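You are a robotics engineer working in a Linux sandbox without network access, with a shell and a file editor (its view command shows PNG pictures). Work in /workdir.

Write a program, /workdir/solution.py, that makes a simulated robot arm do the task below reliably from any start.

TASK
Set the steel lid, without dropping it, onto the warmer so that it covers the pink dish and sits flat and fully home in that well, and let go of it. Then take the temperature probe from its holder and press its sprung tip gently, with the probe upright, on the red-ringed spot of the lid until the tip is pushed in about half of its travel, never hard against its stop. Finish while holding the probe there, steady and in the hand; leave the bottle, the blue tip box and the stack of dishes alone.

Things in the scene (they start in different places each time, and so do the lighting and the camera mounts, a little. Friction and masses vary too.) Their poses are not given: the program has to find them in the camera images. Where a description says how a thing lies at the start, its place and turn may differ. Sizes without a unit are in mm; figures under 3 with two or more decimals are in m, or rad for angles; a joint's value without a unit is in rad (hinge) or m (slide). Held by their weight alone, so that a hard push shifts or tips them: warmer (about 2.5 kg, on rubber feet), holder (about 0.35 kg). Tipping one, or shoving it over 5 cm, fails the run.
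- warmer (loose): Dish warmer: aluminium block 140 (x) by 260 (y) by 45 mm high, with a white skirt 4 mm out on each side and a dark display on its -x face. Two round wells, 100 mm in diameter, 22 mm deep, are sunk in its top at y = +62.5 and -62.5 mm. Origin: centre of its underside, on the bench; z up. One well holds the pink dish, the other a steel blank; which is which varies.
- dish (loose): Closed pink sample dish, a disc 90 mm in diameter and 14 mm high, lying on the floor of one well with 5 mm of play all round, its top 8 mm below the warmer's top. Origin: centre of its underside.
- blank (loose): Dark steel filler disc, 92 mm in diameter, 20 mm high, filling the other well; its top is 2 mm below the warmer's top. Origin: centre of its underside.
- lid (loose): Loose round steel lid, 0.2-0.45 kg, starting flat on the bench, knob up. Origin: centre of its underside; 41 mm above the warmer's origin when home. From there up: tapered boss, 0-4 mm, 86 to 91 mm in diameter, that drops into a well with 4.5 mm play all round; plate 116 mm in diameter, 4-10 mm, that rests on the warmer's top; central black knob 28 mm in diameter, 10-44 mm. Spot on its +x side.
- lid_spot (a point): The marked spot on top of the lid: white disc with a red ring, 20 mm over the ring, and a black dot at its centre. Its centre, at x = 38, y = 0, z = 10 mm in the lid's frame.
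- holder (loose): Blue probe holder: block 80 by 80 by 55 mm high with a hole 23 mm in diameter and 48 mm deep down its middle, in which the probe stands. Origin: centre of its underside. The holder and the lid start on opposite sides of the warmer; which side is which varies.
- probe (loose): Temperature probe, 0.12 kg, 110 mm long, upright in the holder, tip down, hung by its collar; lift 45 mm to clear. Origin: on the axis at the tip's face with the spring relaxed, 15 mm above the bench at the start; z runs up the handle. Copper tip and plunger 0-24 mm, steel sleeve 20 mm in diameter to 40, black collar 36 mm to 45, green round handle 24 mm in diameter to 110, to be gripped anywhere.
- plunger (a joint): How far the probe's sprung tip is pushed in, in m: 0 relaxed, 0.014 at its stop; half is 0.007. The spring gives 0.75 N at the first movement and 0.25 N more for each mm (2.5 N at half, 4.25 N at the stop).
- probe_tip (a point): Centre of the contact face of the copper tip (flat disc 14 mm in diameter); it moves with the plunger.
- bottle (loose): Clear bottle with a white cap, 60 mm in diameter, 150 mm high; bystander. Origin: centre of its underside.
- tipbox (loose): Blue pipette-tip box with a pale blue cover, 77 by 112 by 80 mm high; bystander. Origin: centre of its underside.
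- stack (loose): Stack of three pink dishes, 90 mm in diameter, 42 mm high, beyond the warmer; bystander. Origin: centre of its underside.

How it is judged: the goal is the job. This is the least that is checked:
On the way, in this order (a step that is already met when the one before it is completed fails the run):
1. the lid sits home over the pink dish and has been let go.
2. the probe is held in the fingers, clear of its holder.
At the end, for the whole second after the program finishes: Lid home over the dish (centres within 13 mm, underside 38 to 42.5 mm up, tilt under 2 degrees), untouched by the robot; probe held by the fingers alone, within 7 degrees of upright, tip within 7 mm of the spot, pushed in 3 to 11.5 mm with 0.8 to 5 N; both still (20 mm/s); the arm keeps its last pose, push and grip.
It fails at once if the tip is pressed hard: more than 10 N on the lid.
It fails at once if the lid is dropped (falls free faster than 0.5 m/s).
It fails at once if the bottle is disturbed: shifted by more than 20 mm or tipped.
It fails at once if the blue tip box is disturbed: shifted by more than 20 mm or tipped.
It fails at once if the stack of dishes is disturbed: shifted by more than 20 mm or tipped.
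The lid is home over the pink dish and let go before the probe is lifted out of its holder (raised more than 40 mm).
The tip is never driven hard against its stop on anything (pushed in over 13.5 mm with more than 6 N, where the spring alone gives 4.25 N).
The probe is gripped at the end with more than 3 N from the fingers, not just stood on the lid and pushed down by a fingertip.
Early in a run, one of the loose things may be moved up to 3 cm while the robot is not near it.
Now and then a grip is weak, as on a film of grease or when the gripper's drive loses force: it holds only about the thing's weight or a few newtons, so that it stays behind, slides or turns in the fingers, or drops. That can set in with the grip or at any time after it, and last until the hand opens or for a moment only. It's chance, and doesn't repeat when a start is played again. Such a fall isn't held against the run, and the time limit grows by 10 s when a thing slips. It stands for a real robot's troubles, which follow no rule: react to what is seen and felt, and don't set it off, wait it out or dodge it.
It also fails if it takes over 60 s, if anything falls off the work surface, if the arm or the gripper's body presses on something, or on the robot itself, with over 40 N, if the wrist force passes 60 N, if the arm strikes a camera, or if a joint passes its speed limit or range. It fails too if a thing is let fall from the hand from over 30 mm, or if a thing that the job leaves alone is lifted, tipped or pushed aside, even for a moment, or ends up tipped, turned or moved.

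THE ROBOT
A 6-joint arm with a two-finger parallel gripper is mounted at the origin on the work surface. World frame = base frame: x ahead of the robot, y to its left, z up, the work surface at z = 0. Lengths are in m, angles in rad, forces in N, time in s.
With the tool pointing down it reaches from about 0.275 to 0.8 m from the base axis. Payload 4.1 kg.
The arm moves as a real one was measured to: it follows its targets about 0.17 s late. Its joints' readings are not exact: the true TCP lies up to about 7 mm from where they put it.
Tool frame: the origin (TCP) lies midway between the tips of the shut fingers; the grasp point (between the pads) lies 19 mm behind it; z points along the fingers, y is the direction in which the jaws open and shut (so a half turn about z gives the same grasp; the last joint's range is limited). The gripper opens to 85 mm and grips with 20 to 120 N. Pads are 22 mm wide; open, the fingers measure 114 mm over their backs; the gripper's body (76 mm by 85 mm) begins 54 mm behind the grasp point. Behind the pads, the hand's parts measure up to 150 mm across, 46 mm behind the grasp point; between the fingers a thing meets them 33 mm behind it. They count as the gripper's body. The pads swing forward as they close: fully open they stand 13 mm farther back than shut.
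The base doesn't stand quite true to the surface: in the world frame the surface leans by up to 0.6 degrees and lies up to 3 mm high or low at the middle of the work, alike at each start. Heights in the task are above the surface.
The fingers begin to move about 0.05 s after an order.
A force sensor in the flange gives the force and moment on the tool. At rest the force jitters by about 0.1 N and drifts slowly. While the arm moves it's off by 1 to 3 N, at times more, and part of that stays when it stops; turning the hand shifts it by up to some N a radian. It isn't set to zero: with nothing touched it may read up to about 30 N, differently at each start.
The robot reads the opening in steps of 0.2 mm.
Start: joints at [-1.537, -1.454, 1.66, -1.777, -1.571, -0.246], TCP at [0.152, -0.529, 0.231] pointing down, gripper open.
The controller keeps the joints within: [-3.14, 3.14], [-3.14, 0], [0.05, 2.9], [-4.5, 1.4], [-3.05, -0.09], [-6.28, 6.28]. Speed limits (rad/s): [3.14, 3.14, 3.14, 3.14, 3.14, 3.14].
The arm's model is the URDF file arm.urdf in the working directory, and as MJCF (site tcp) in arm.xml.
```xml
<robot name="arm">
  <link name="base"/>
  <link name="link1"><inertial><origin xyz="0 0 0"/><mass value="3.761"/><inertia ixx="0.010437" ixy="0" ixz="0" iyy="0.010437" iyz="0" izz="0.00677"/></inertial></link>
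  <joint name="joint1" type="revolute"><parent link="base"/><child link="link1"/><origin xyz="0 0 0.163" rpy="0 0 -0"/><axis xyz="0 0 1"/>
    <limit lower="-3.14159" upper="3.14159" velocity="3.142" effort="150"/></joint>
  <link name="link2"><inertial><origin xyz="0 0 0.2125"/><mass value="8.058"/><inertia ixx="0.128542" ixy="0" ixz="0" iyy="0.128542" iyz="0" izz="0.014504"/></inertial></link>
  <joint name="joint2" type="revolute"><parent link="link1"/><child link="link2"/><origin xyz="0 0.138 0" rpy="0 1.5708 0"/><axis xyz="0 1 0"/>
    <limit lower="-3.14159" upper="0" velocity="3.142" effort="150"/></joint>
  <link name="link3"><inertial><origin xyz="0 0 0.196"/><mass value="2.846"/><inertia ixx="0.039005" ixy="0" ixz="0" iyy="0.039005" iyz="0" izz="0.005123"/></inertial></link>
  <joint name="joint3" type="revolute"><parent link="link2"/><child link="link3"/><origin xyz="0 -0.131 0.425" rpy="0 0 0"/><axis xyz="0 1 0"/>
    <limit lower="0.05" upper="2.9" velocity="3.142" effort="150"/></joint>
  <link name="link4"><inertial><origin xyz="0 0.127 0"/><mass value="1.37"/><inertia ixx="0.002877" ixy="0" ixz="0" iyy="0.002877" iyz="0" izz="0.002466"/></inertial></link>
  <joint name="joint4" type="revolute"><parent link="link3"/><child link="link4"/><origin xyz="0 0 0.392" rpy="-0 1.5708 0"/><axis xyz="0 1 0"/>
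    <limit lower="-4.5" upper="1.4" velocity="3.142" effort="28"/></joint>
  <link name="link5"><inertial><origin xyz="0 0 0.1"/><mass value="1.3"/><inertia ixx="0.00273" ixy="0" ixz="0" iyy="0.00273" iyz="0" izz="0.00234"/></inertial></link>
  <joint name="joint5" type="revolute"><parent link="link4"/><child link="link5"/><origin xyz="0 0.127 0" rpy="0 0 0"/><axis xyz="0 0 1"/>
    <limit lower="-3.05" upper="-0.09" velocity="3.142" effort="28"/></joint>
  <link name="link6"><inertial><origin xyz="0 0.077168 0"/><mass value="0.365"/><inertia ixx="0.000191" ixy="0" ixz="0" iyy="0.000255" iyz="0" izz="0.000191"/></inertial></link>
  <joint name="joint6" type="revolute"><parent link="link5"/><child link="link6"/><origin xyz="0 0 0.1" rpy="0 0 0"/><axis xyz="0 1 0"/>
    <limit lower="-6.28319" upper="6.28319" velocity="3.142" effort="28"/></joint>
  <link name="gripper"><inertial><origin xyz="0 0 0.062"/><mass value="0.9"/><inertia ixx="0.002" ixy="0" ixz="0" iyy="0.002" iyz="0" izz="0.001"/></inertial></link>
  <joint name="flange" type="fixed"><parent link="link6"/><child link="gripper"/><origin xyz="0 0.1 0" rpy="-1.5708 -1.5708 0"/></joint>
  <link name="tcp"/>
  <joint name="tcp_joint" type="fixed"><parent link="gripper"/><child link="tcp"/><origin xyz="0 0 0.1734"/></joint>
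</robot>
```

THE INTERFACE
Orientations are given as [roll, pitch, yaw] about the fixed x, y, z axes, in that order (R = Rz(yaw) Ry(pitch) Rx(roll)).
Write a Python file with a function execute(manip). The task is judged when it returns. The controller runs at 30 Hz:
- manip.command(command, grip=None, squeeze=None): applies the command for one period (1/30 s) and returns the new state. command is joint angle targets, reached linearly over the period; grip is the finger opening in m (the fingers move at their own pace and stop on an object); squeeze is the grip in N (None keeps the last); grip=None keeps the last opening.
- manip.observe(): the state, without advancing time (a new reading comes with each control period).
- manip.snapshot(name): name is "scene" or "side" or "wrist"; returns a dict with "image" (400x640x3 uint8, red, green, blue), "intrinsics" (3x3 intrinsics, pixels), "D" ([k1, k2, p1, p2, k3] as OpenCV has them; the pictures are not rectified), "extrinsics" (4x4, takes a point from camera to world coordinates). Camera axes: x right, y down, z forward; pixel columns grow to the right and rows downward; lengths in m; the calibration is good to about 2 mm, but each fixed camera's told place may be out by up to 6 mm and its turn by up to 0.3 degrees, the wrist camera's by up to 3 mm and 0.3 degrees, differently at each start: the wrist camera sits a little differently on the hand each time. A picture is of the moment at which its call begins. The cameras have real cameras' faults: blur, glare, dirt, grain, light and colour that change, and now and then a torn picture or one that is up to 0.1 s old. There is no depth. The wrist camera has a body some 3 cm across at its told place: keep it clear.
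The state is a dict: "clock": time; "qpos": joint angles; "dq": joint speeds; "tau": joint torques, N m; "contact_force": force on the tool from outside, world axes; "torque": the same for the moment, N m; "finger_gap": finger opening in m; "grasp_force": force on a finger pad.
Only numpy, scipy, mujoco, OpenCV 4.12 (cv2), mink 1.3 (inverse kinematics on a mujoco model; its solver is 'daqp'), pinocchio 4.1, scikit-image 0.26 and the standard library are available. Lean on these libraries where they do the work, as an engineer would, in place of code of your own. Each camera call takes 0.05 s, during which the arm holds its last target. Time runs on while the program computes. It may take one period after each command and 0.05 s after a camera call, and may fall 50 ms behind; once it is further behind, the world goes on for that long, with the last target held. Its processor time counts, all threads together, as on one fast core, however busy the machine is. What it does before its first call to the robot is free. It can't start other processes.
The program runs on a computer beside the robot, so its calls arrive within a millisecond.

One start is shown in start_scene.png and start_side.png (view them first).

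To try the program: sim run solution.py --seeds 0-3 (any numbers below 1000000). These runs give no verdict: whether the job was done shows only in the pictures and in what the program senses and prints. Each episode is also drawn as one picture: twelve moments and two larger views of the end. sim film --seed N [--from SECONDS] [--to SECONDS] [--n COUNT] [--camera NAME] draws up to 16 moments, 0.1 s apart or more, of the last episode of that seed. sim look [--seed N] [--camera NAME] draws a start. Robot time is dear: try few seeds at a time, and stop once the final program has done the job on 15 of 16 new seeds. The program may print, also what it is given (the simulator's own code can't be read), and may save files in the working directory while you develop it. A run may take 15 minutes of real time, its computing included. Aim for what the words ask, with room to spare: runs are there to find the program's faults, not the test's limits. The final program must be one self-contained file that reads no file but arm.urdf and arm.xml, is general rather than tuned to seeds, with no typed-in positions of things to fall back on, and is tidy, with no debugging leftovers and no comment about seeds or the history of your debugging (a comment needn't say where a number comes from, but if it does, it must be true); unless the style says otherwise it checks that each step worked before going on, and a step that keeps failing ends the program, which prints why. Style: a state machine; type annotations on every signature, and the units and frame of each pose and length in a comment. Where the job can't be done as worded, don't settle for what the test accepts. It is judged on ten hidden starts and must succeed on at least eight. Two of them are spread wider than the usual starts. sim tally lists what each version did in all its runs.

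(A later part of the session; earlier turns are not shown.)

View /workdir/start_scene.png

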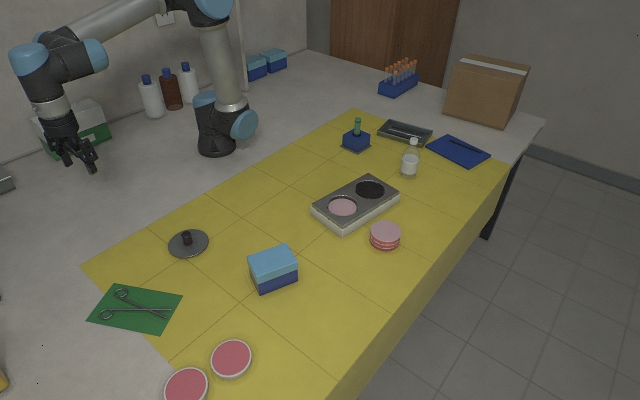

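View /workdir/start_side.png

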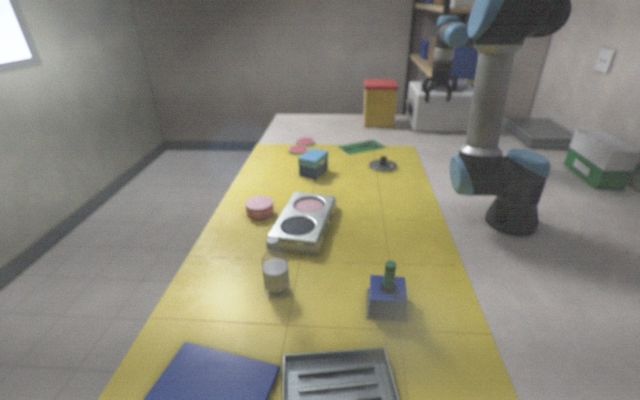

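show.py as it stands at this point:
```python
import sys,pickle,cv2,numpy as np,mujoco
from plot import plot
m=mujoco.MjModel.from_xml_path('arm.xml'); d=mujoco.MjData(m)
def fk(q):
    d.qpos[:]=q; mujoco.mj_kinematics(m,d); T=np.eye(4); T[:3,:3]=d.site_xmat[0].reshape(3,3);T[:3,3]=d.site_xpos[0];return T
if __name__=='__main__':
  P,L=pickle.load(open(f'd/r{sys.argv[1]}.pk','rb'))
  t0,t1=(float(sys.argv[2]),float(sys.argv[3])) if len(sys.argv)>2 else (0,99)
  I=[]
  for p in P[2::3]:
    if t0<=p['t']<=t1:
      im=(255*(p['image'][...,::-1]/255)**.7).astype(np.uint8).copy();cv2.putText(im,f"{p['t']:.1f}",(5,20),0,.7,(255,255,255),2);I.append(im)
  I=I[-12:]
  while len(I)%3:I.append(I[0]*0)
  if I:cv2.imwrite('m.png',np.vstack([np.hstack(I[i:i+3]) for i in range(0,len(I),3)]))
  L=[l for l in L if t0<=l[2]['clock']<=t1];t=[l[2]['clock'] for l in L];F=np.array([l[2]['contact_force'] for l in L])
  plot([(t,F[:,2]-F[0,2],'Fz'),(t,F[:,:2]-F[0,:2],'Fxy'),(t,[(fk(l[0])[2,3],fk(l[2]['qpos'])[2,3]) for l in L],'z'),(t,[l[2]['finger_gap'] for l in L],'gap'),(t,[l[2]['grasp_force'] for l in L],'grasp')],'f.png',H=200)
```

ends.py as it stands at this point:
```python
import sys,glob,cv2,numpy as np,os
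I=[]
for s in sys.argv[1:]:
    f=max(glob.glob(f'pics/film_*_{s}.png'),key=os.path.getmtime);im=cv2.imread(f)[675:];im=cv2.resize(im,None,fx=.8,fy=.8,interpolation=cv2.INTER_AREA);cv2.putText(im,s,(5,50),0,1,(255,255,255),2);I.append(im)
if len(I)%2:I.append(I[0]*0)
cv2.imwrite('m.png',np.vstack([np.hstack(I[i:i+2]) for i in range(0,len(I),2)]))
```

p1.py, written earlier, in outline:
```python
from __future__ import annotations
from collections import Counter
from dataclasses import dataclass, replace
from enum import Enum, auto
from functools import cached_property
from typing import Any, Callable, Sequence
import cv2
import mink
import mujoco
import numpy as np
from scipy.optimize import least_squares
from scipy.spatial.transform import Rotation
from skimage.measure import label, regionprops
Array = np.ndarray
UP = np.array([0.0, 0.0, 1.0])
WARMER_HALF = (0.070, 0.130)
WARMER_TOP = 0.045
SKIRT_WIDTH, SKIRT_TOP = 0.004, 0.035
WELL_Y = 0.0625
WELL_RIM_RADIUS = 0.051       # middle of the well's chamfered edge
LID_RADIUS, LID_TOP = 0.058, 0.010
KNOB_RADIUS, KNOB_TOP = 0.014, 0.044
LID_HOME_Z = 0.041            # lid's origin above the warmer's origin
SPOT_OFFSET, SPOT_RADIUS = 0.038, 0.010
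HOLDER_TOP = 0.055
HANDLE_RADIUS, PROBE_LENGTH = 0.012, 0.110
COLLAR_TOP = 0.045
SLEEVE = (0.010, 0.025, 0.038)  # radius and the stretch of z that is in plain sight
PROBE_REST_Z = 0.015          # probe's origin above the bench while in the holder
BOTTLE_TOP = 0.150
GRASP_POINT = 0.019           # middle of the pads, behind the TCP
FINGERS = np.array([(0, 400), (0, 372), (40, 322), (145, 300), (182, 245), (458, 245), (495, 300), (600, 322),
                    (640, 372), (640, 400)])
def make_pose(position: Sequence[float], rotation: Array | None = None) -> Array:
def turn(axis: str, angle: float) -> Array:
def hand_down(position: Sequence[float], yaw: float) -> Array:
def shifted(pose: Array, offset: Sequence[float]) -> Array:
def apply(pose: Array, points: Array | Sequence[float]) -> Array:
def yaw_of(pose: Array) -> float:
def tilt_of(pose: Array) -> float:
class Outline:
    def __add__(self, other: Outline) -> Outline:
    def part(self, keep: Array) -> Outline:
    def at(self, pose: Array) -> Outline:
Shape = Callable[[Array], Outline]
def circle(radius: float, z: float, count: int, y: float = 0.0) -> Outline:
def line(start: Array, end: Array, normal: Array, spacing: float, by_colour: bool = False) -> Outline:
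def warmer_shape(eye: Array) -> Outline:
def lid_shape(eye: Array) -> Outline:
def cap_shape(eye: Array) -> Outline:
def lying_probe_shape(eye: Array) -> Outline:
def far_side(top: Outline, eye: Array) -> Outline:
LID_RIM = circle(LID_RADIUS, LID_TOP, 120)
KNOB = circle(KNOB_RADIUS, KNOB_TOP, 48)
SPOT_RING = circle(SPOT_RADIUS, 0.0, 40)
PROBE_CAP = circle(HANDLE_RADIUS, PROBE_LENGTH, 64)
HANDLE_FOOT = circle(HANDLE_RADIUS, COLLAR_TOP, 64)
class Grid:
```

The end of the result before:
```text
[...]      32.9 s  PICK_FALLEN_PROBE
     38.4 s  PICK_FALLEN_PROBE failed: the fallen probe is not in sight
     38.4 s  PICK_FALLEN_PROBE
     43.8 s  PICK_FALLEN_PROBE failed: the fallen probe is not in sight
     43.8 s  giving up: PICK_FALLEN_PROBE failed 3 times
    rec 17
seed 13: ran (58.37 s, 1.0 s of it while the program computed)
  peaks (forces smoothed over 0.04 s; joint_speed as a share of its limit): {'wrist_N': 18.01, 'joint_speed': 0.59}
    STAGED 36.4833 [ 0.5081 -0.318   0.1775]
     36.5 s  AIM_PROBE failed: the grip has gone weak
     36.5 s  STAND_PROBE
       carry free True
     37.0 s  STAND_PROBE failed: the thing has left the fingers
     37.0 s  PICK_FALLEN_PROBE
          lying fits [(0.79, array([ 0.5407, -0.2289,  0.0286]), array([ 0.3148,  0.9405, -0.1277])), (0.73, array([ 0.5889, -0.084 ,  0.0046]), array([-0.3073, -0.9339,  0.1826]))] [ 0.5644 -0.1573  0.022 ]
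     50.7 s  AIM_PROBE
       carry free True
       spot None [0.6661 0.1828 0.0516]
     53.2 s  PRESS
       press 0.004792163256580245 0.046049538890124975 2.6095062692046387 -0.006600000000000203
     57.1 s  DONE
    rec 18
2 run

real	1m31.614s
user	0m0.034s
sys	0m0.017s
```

```bash
cd /workdir; python3 show.py 17 26 33; cp m.png m3.png; python3 show.py 18 20 60; sim film --seed 12 --from 25.6 --to 28.6 --n 12 --camera side
```

View /workdir/m3.png

View /workdir/m.png

View /workdir/f.png

```text
picture: /workdir/pics/part_0_12.png
```

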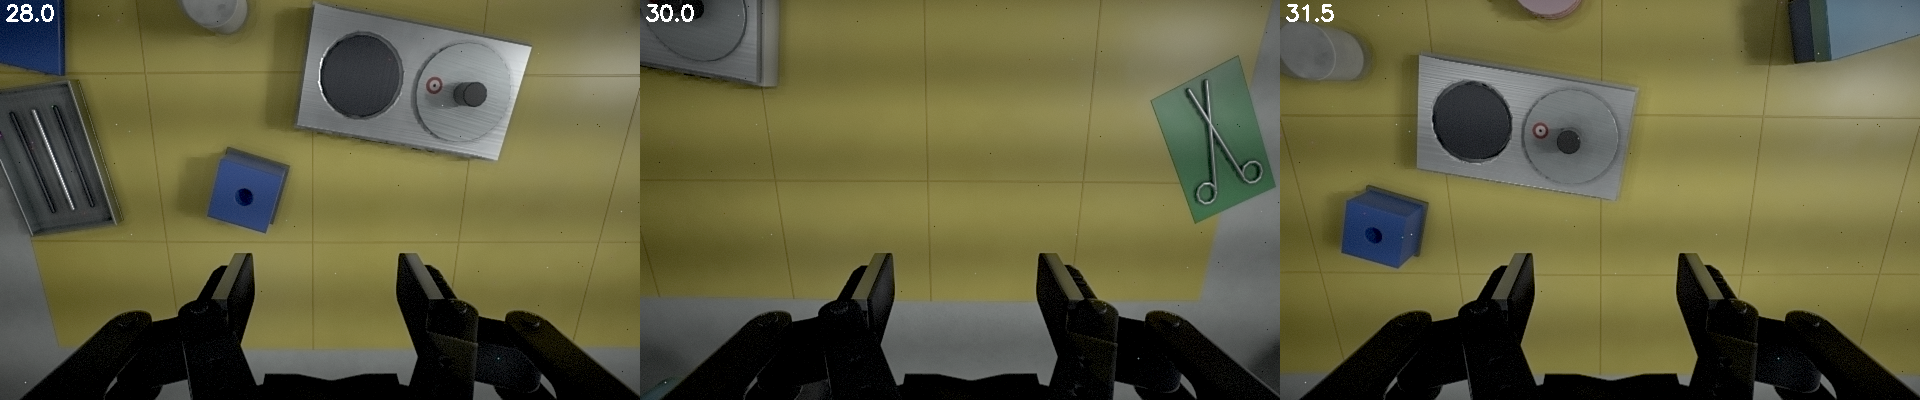

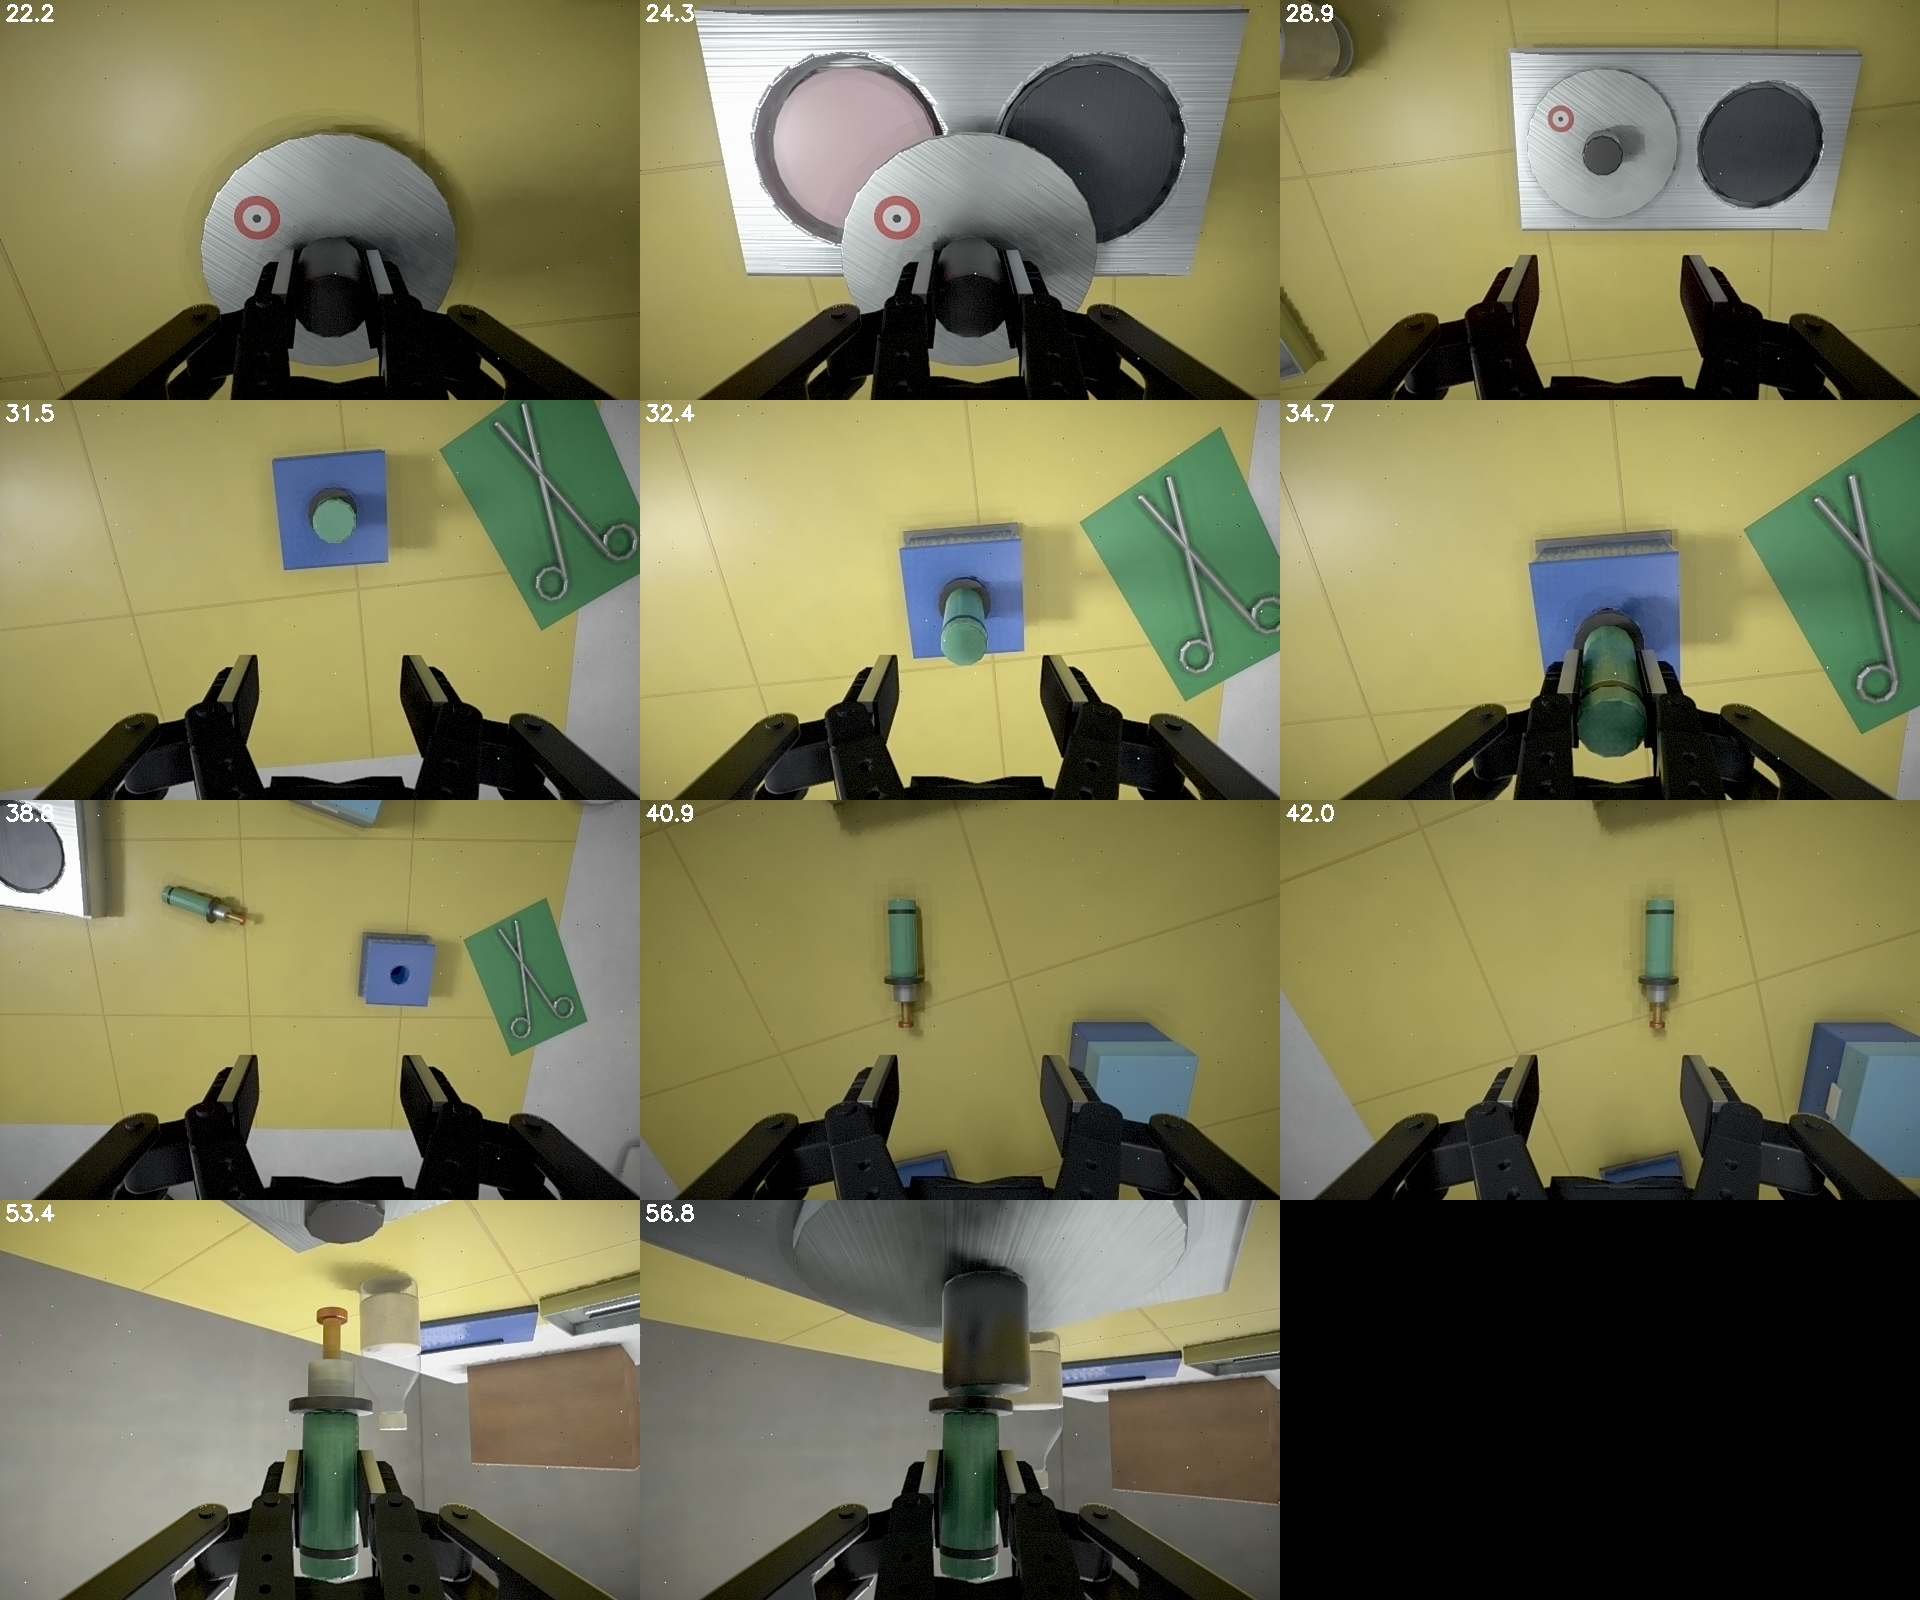

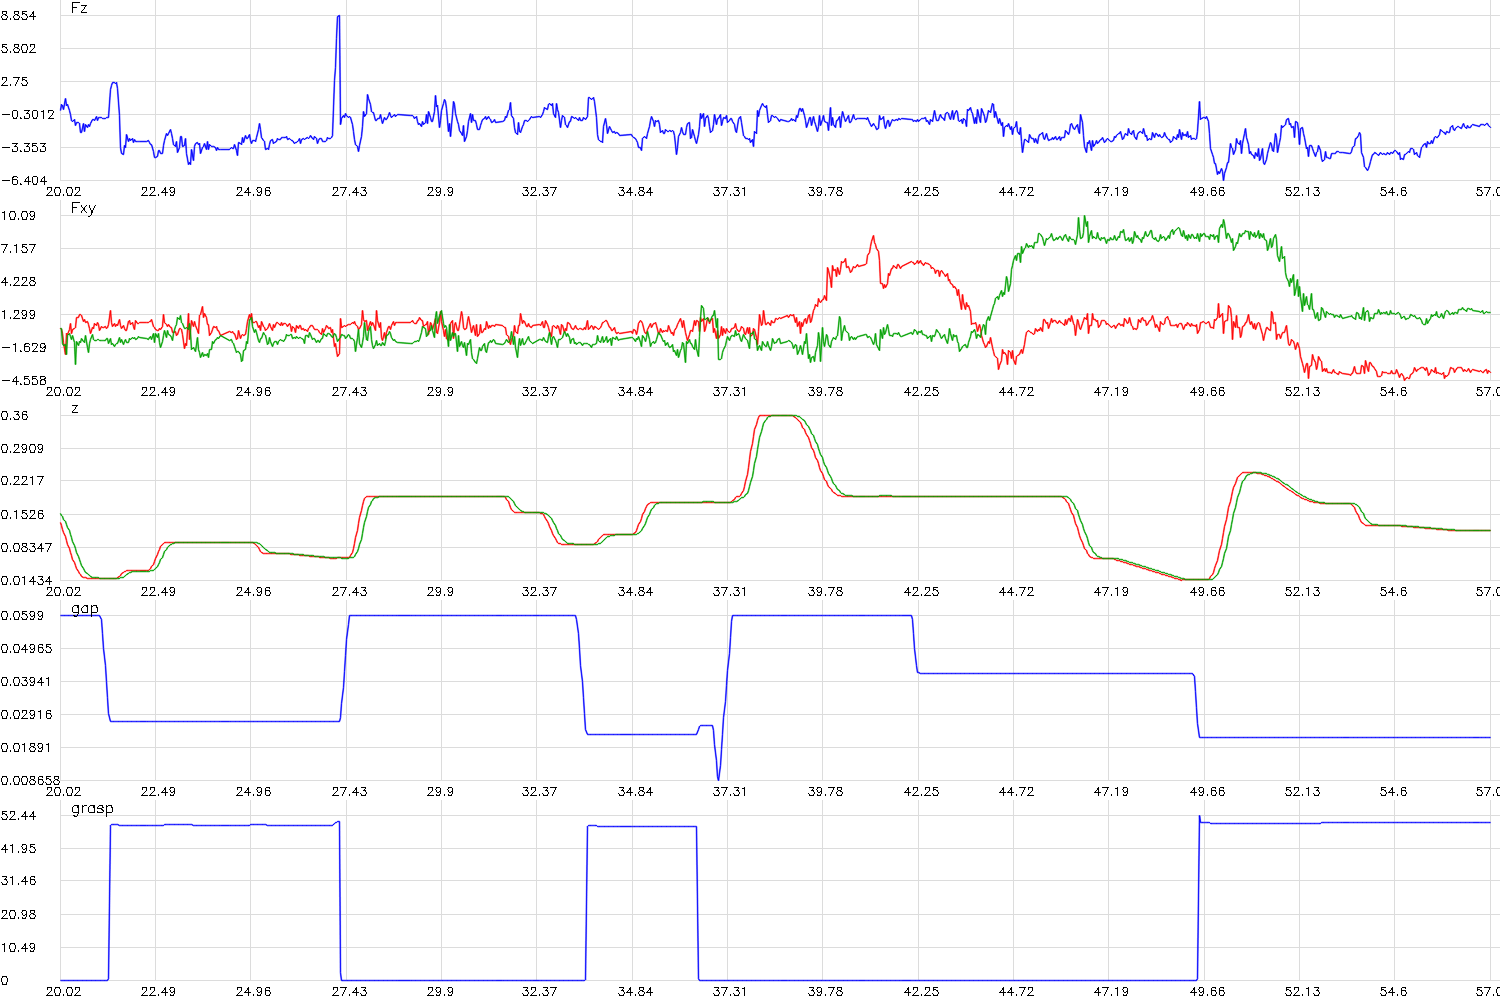

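View /workdir/pics/part_0_12.png

```bash
cd /workdir; python3 show.py 18 7 23; python3 ends.py 12 13; cp m.png m3.png;python3 show.py 18 7 23
```

View /workdir/f.png

View /workdir/m3.png

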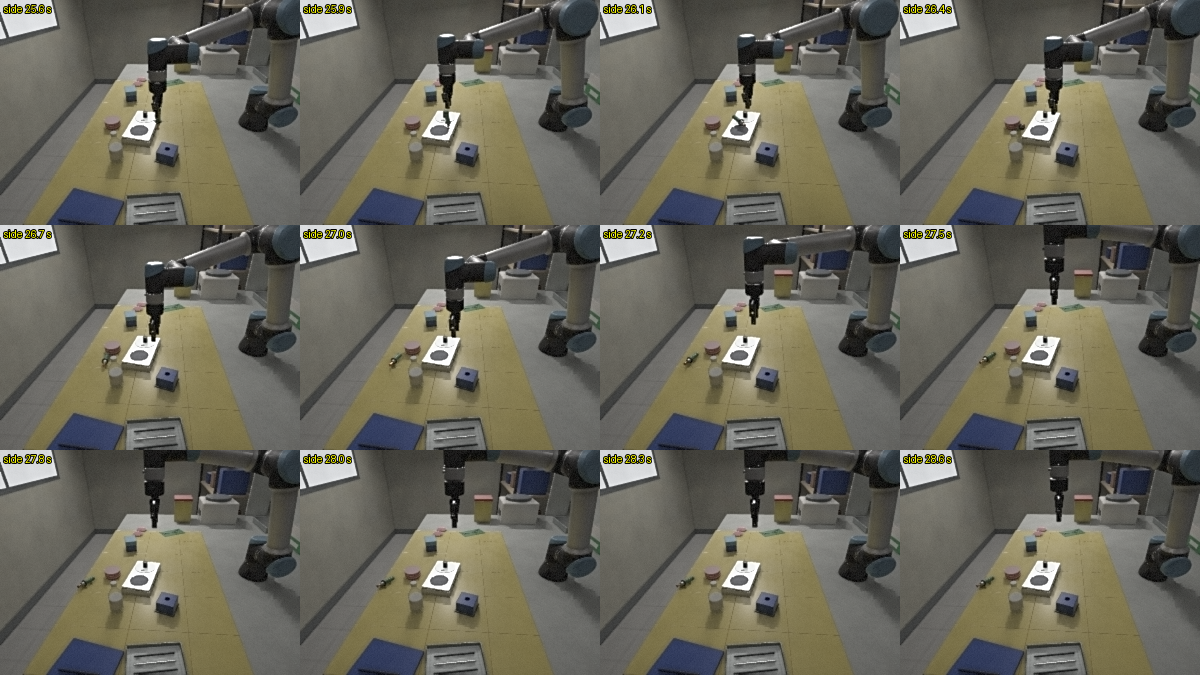

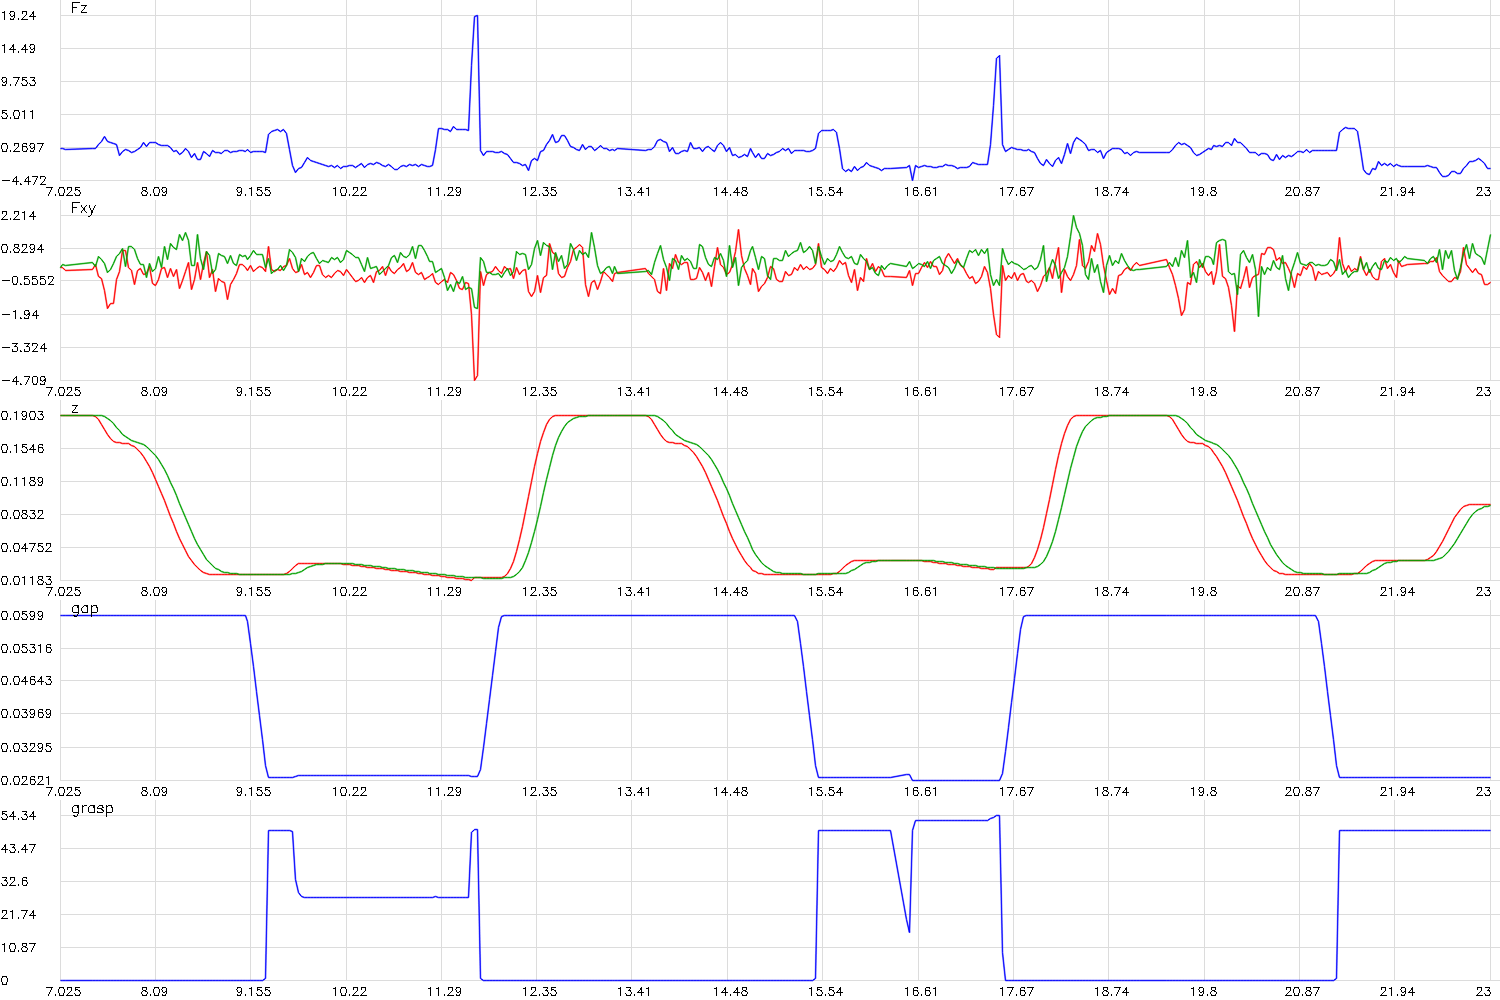

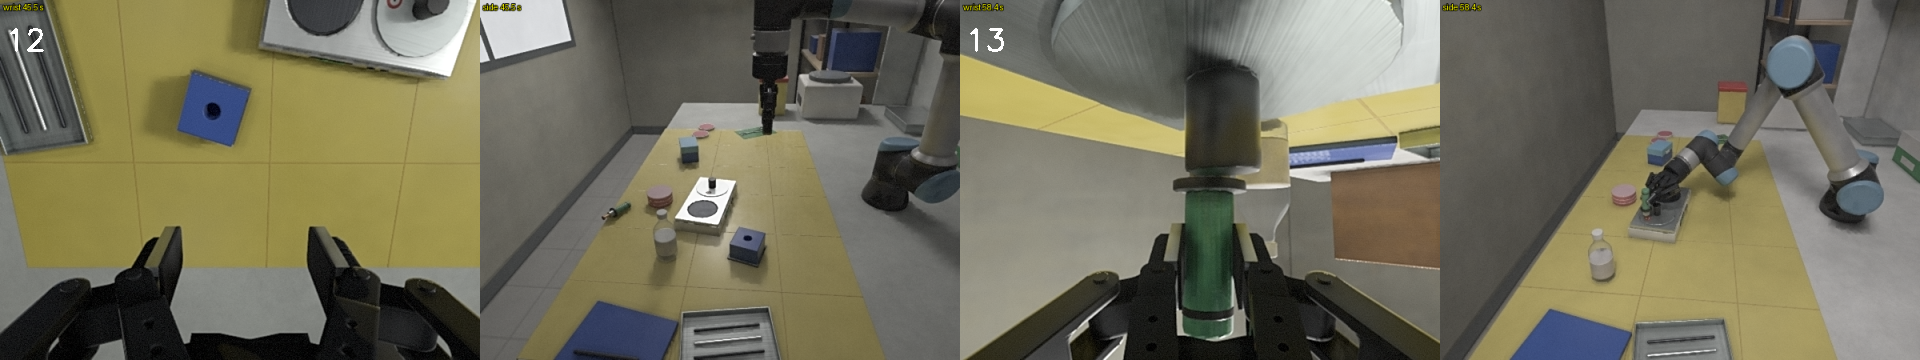

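```bash
cd /workdir; cat > t7.py <<'E'
from p1 import *
from show import fk
import pickle,sys
P,L=pickle.load(open(f'd/r{sys.argv[1]}.pk','rb'));spot=np.array(eval(sys.argv[2]));lid=np.array(eval(sys.argv[3]))
v=View(P[-3:],True);im=cv2.resize((v.tone*255).astype(np.uint8)[...,::-1],None,fx=2.5,fy=2.5,interpolation=cv2.INTER_CUBIC)
for o,T,c in((LID_RIM+KNOB+circle(.014,.01,24),make_pose(lid),(0,0,255)),(circle(.018,.045,24)+circle(.012,.11,24),make_pose(spot+(0,0,float(sys.argv[4])-.007)),(255,0,0)),(SPOT_RING,make_pose(spot),(0,255,255))):
  for u in v.project(apply(T,o.points)):cv2.circle(im,np.rint((u+.5)*2.5-.5).astype(int).tolist(),2,c,-1)
cv2.imwrite('m.png',im)
E
python3 t7.py 18 "(.6661,.1828,.0516)" "(.6402,.154,.0416)" 0.0048
```

View /workdir/m.png

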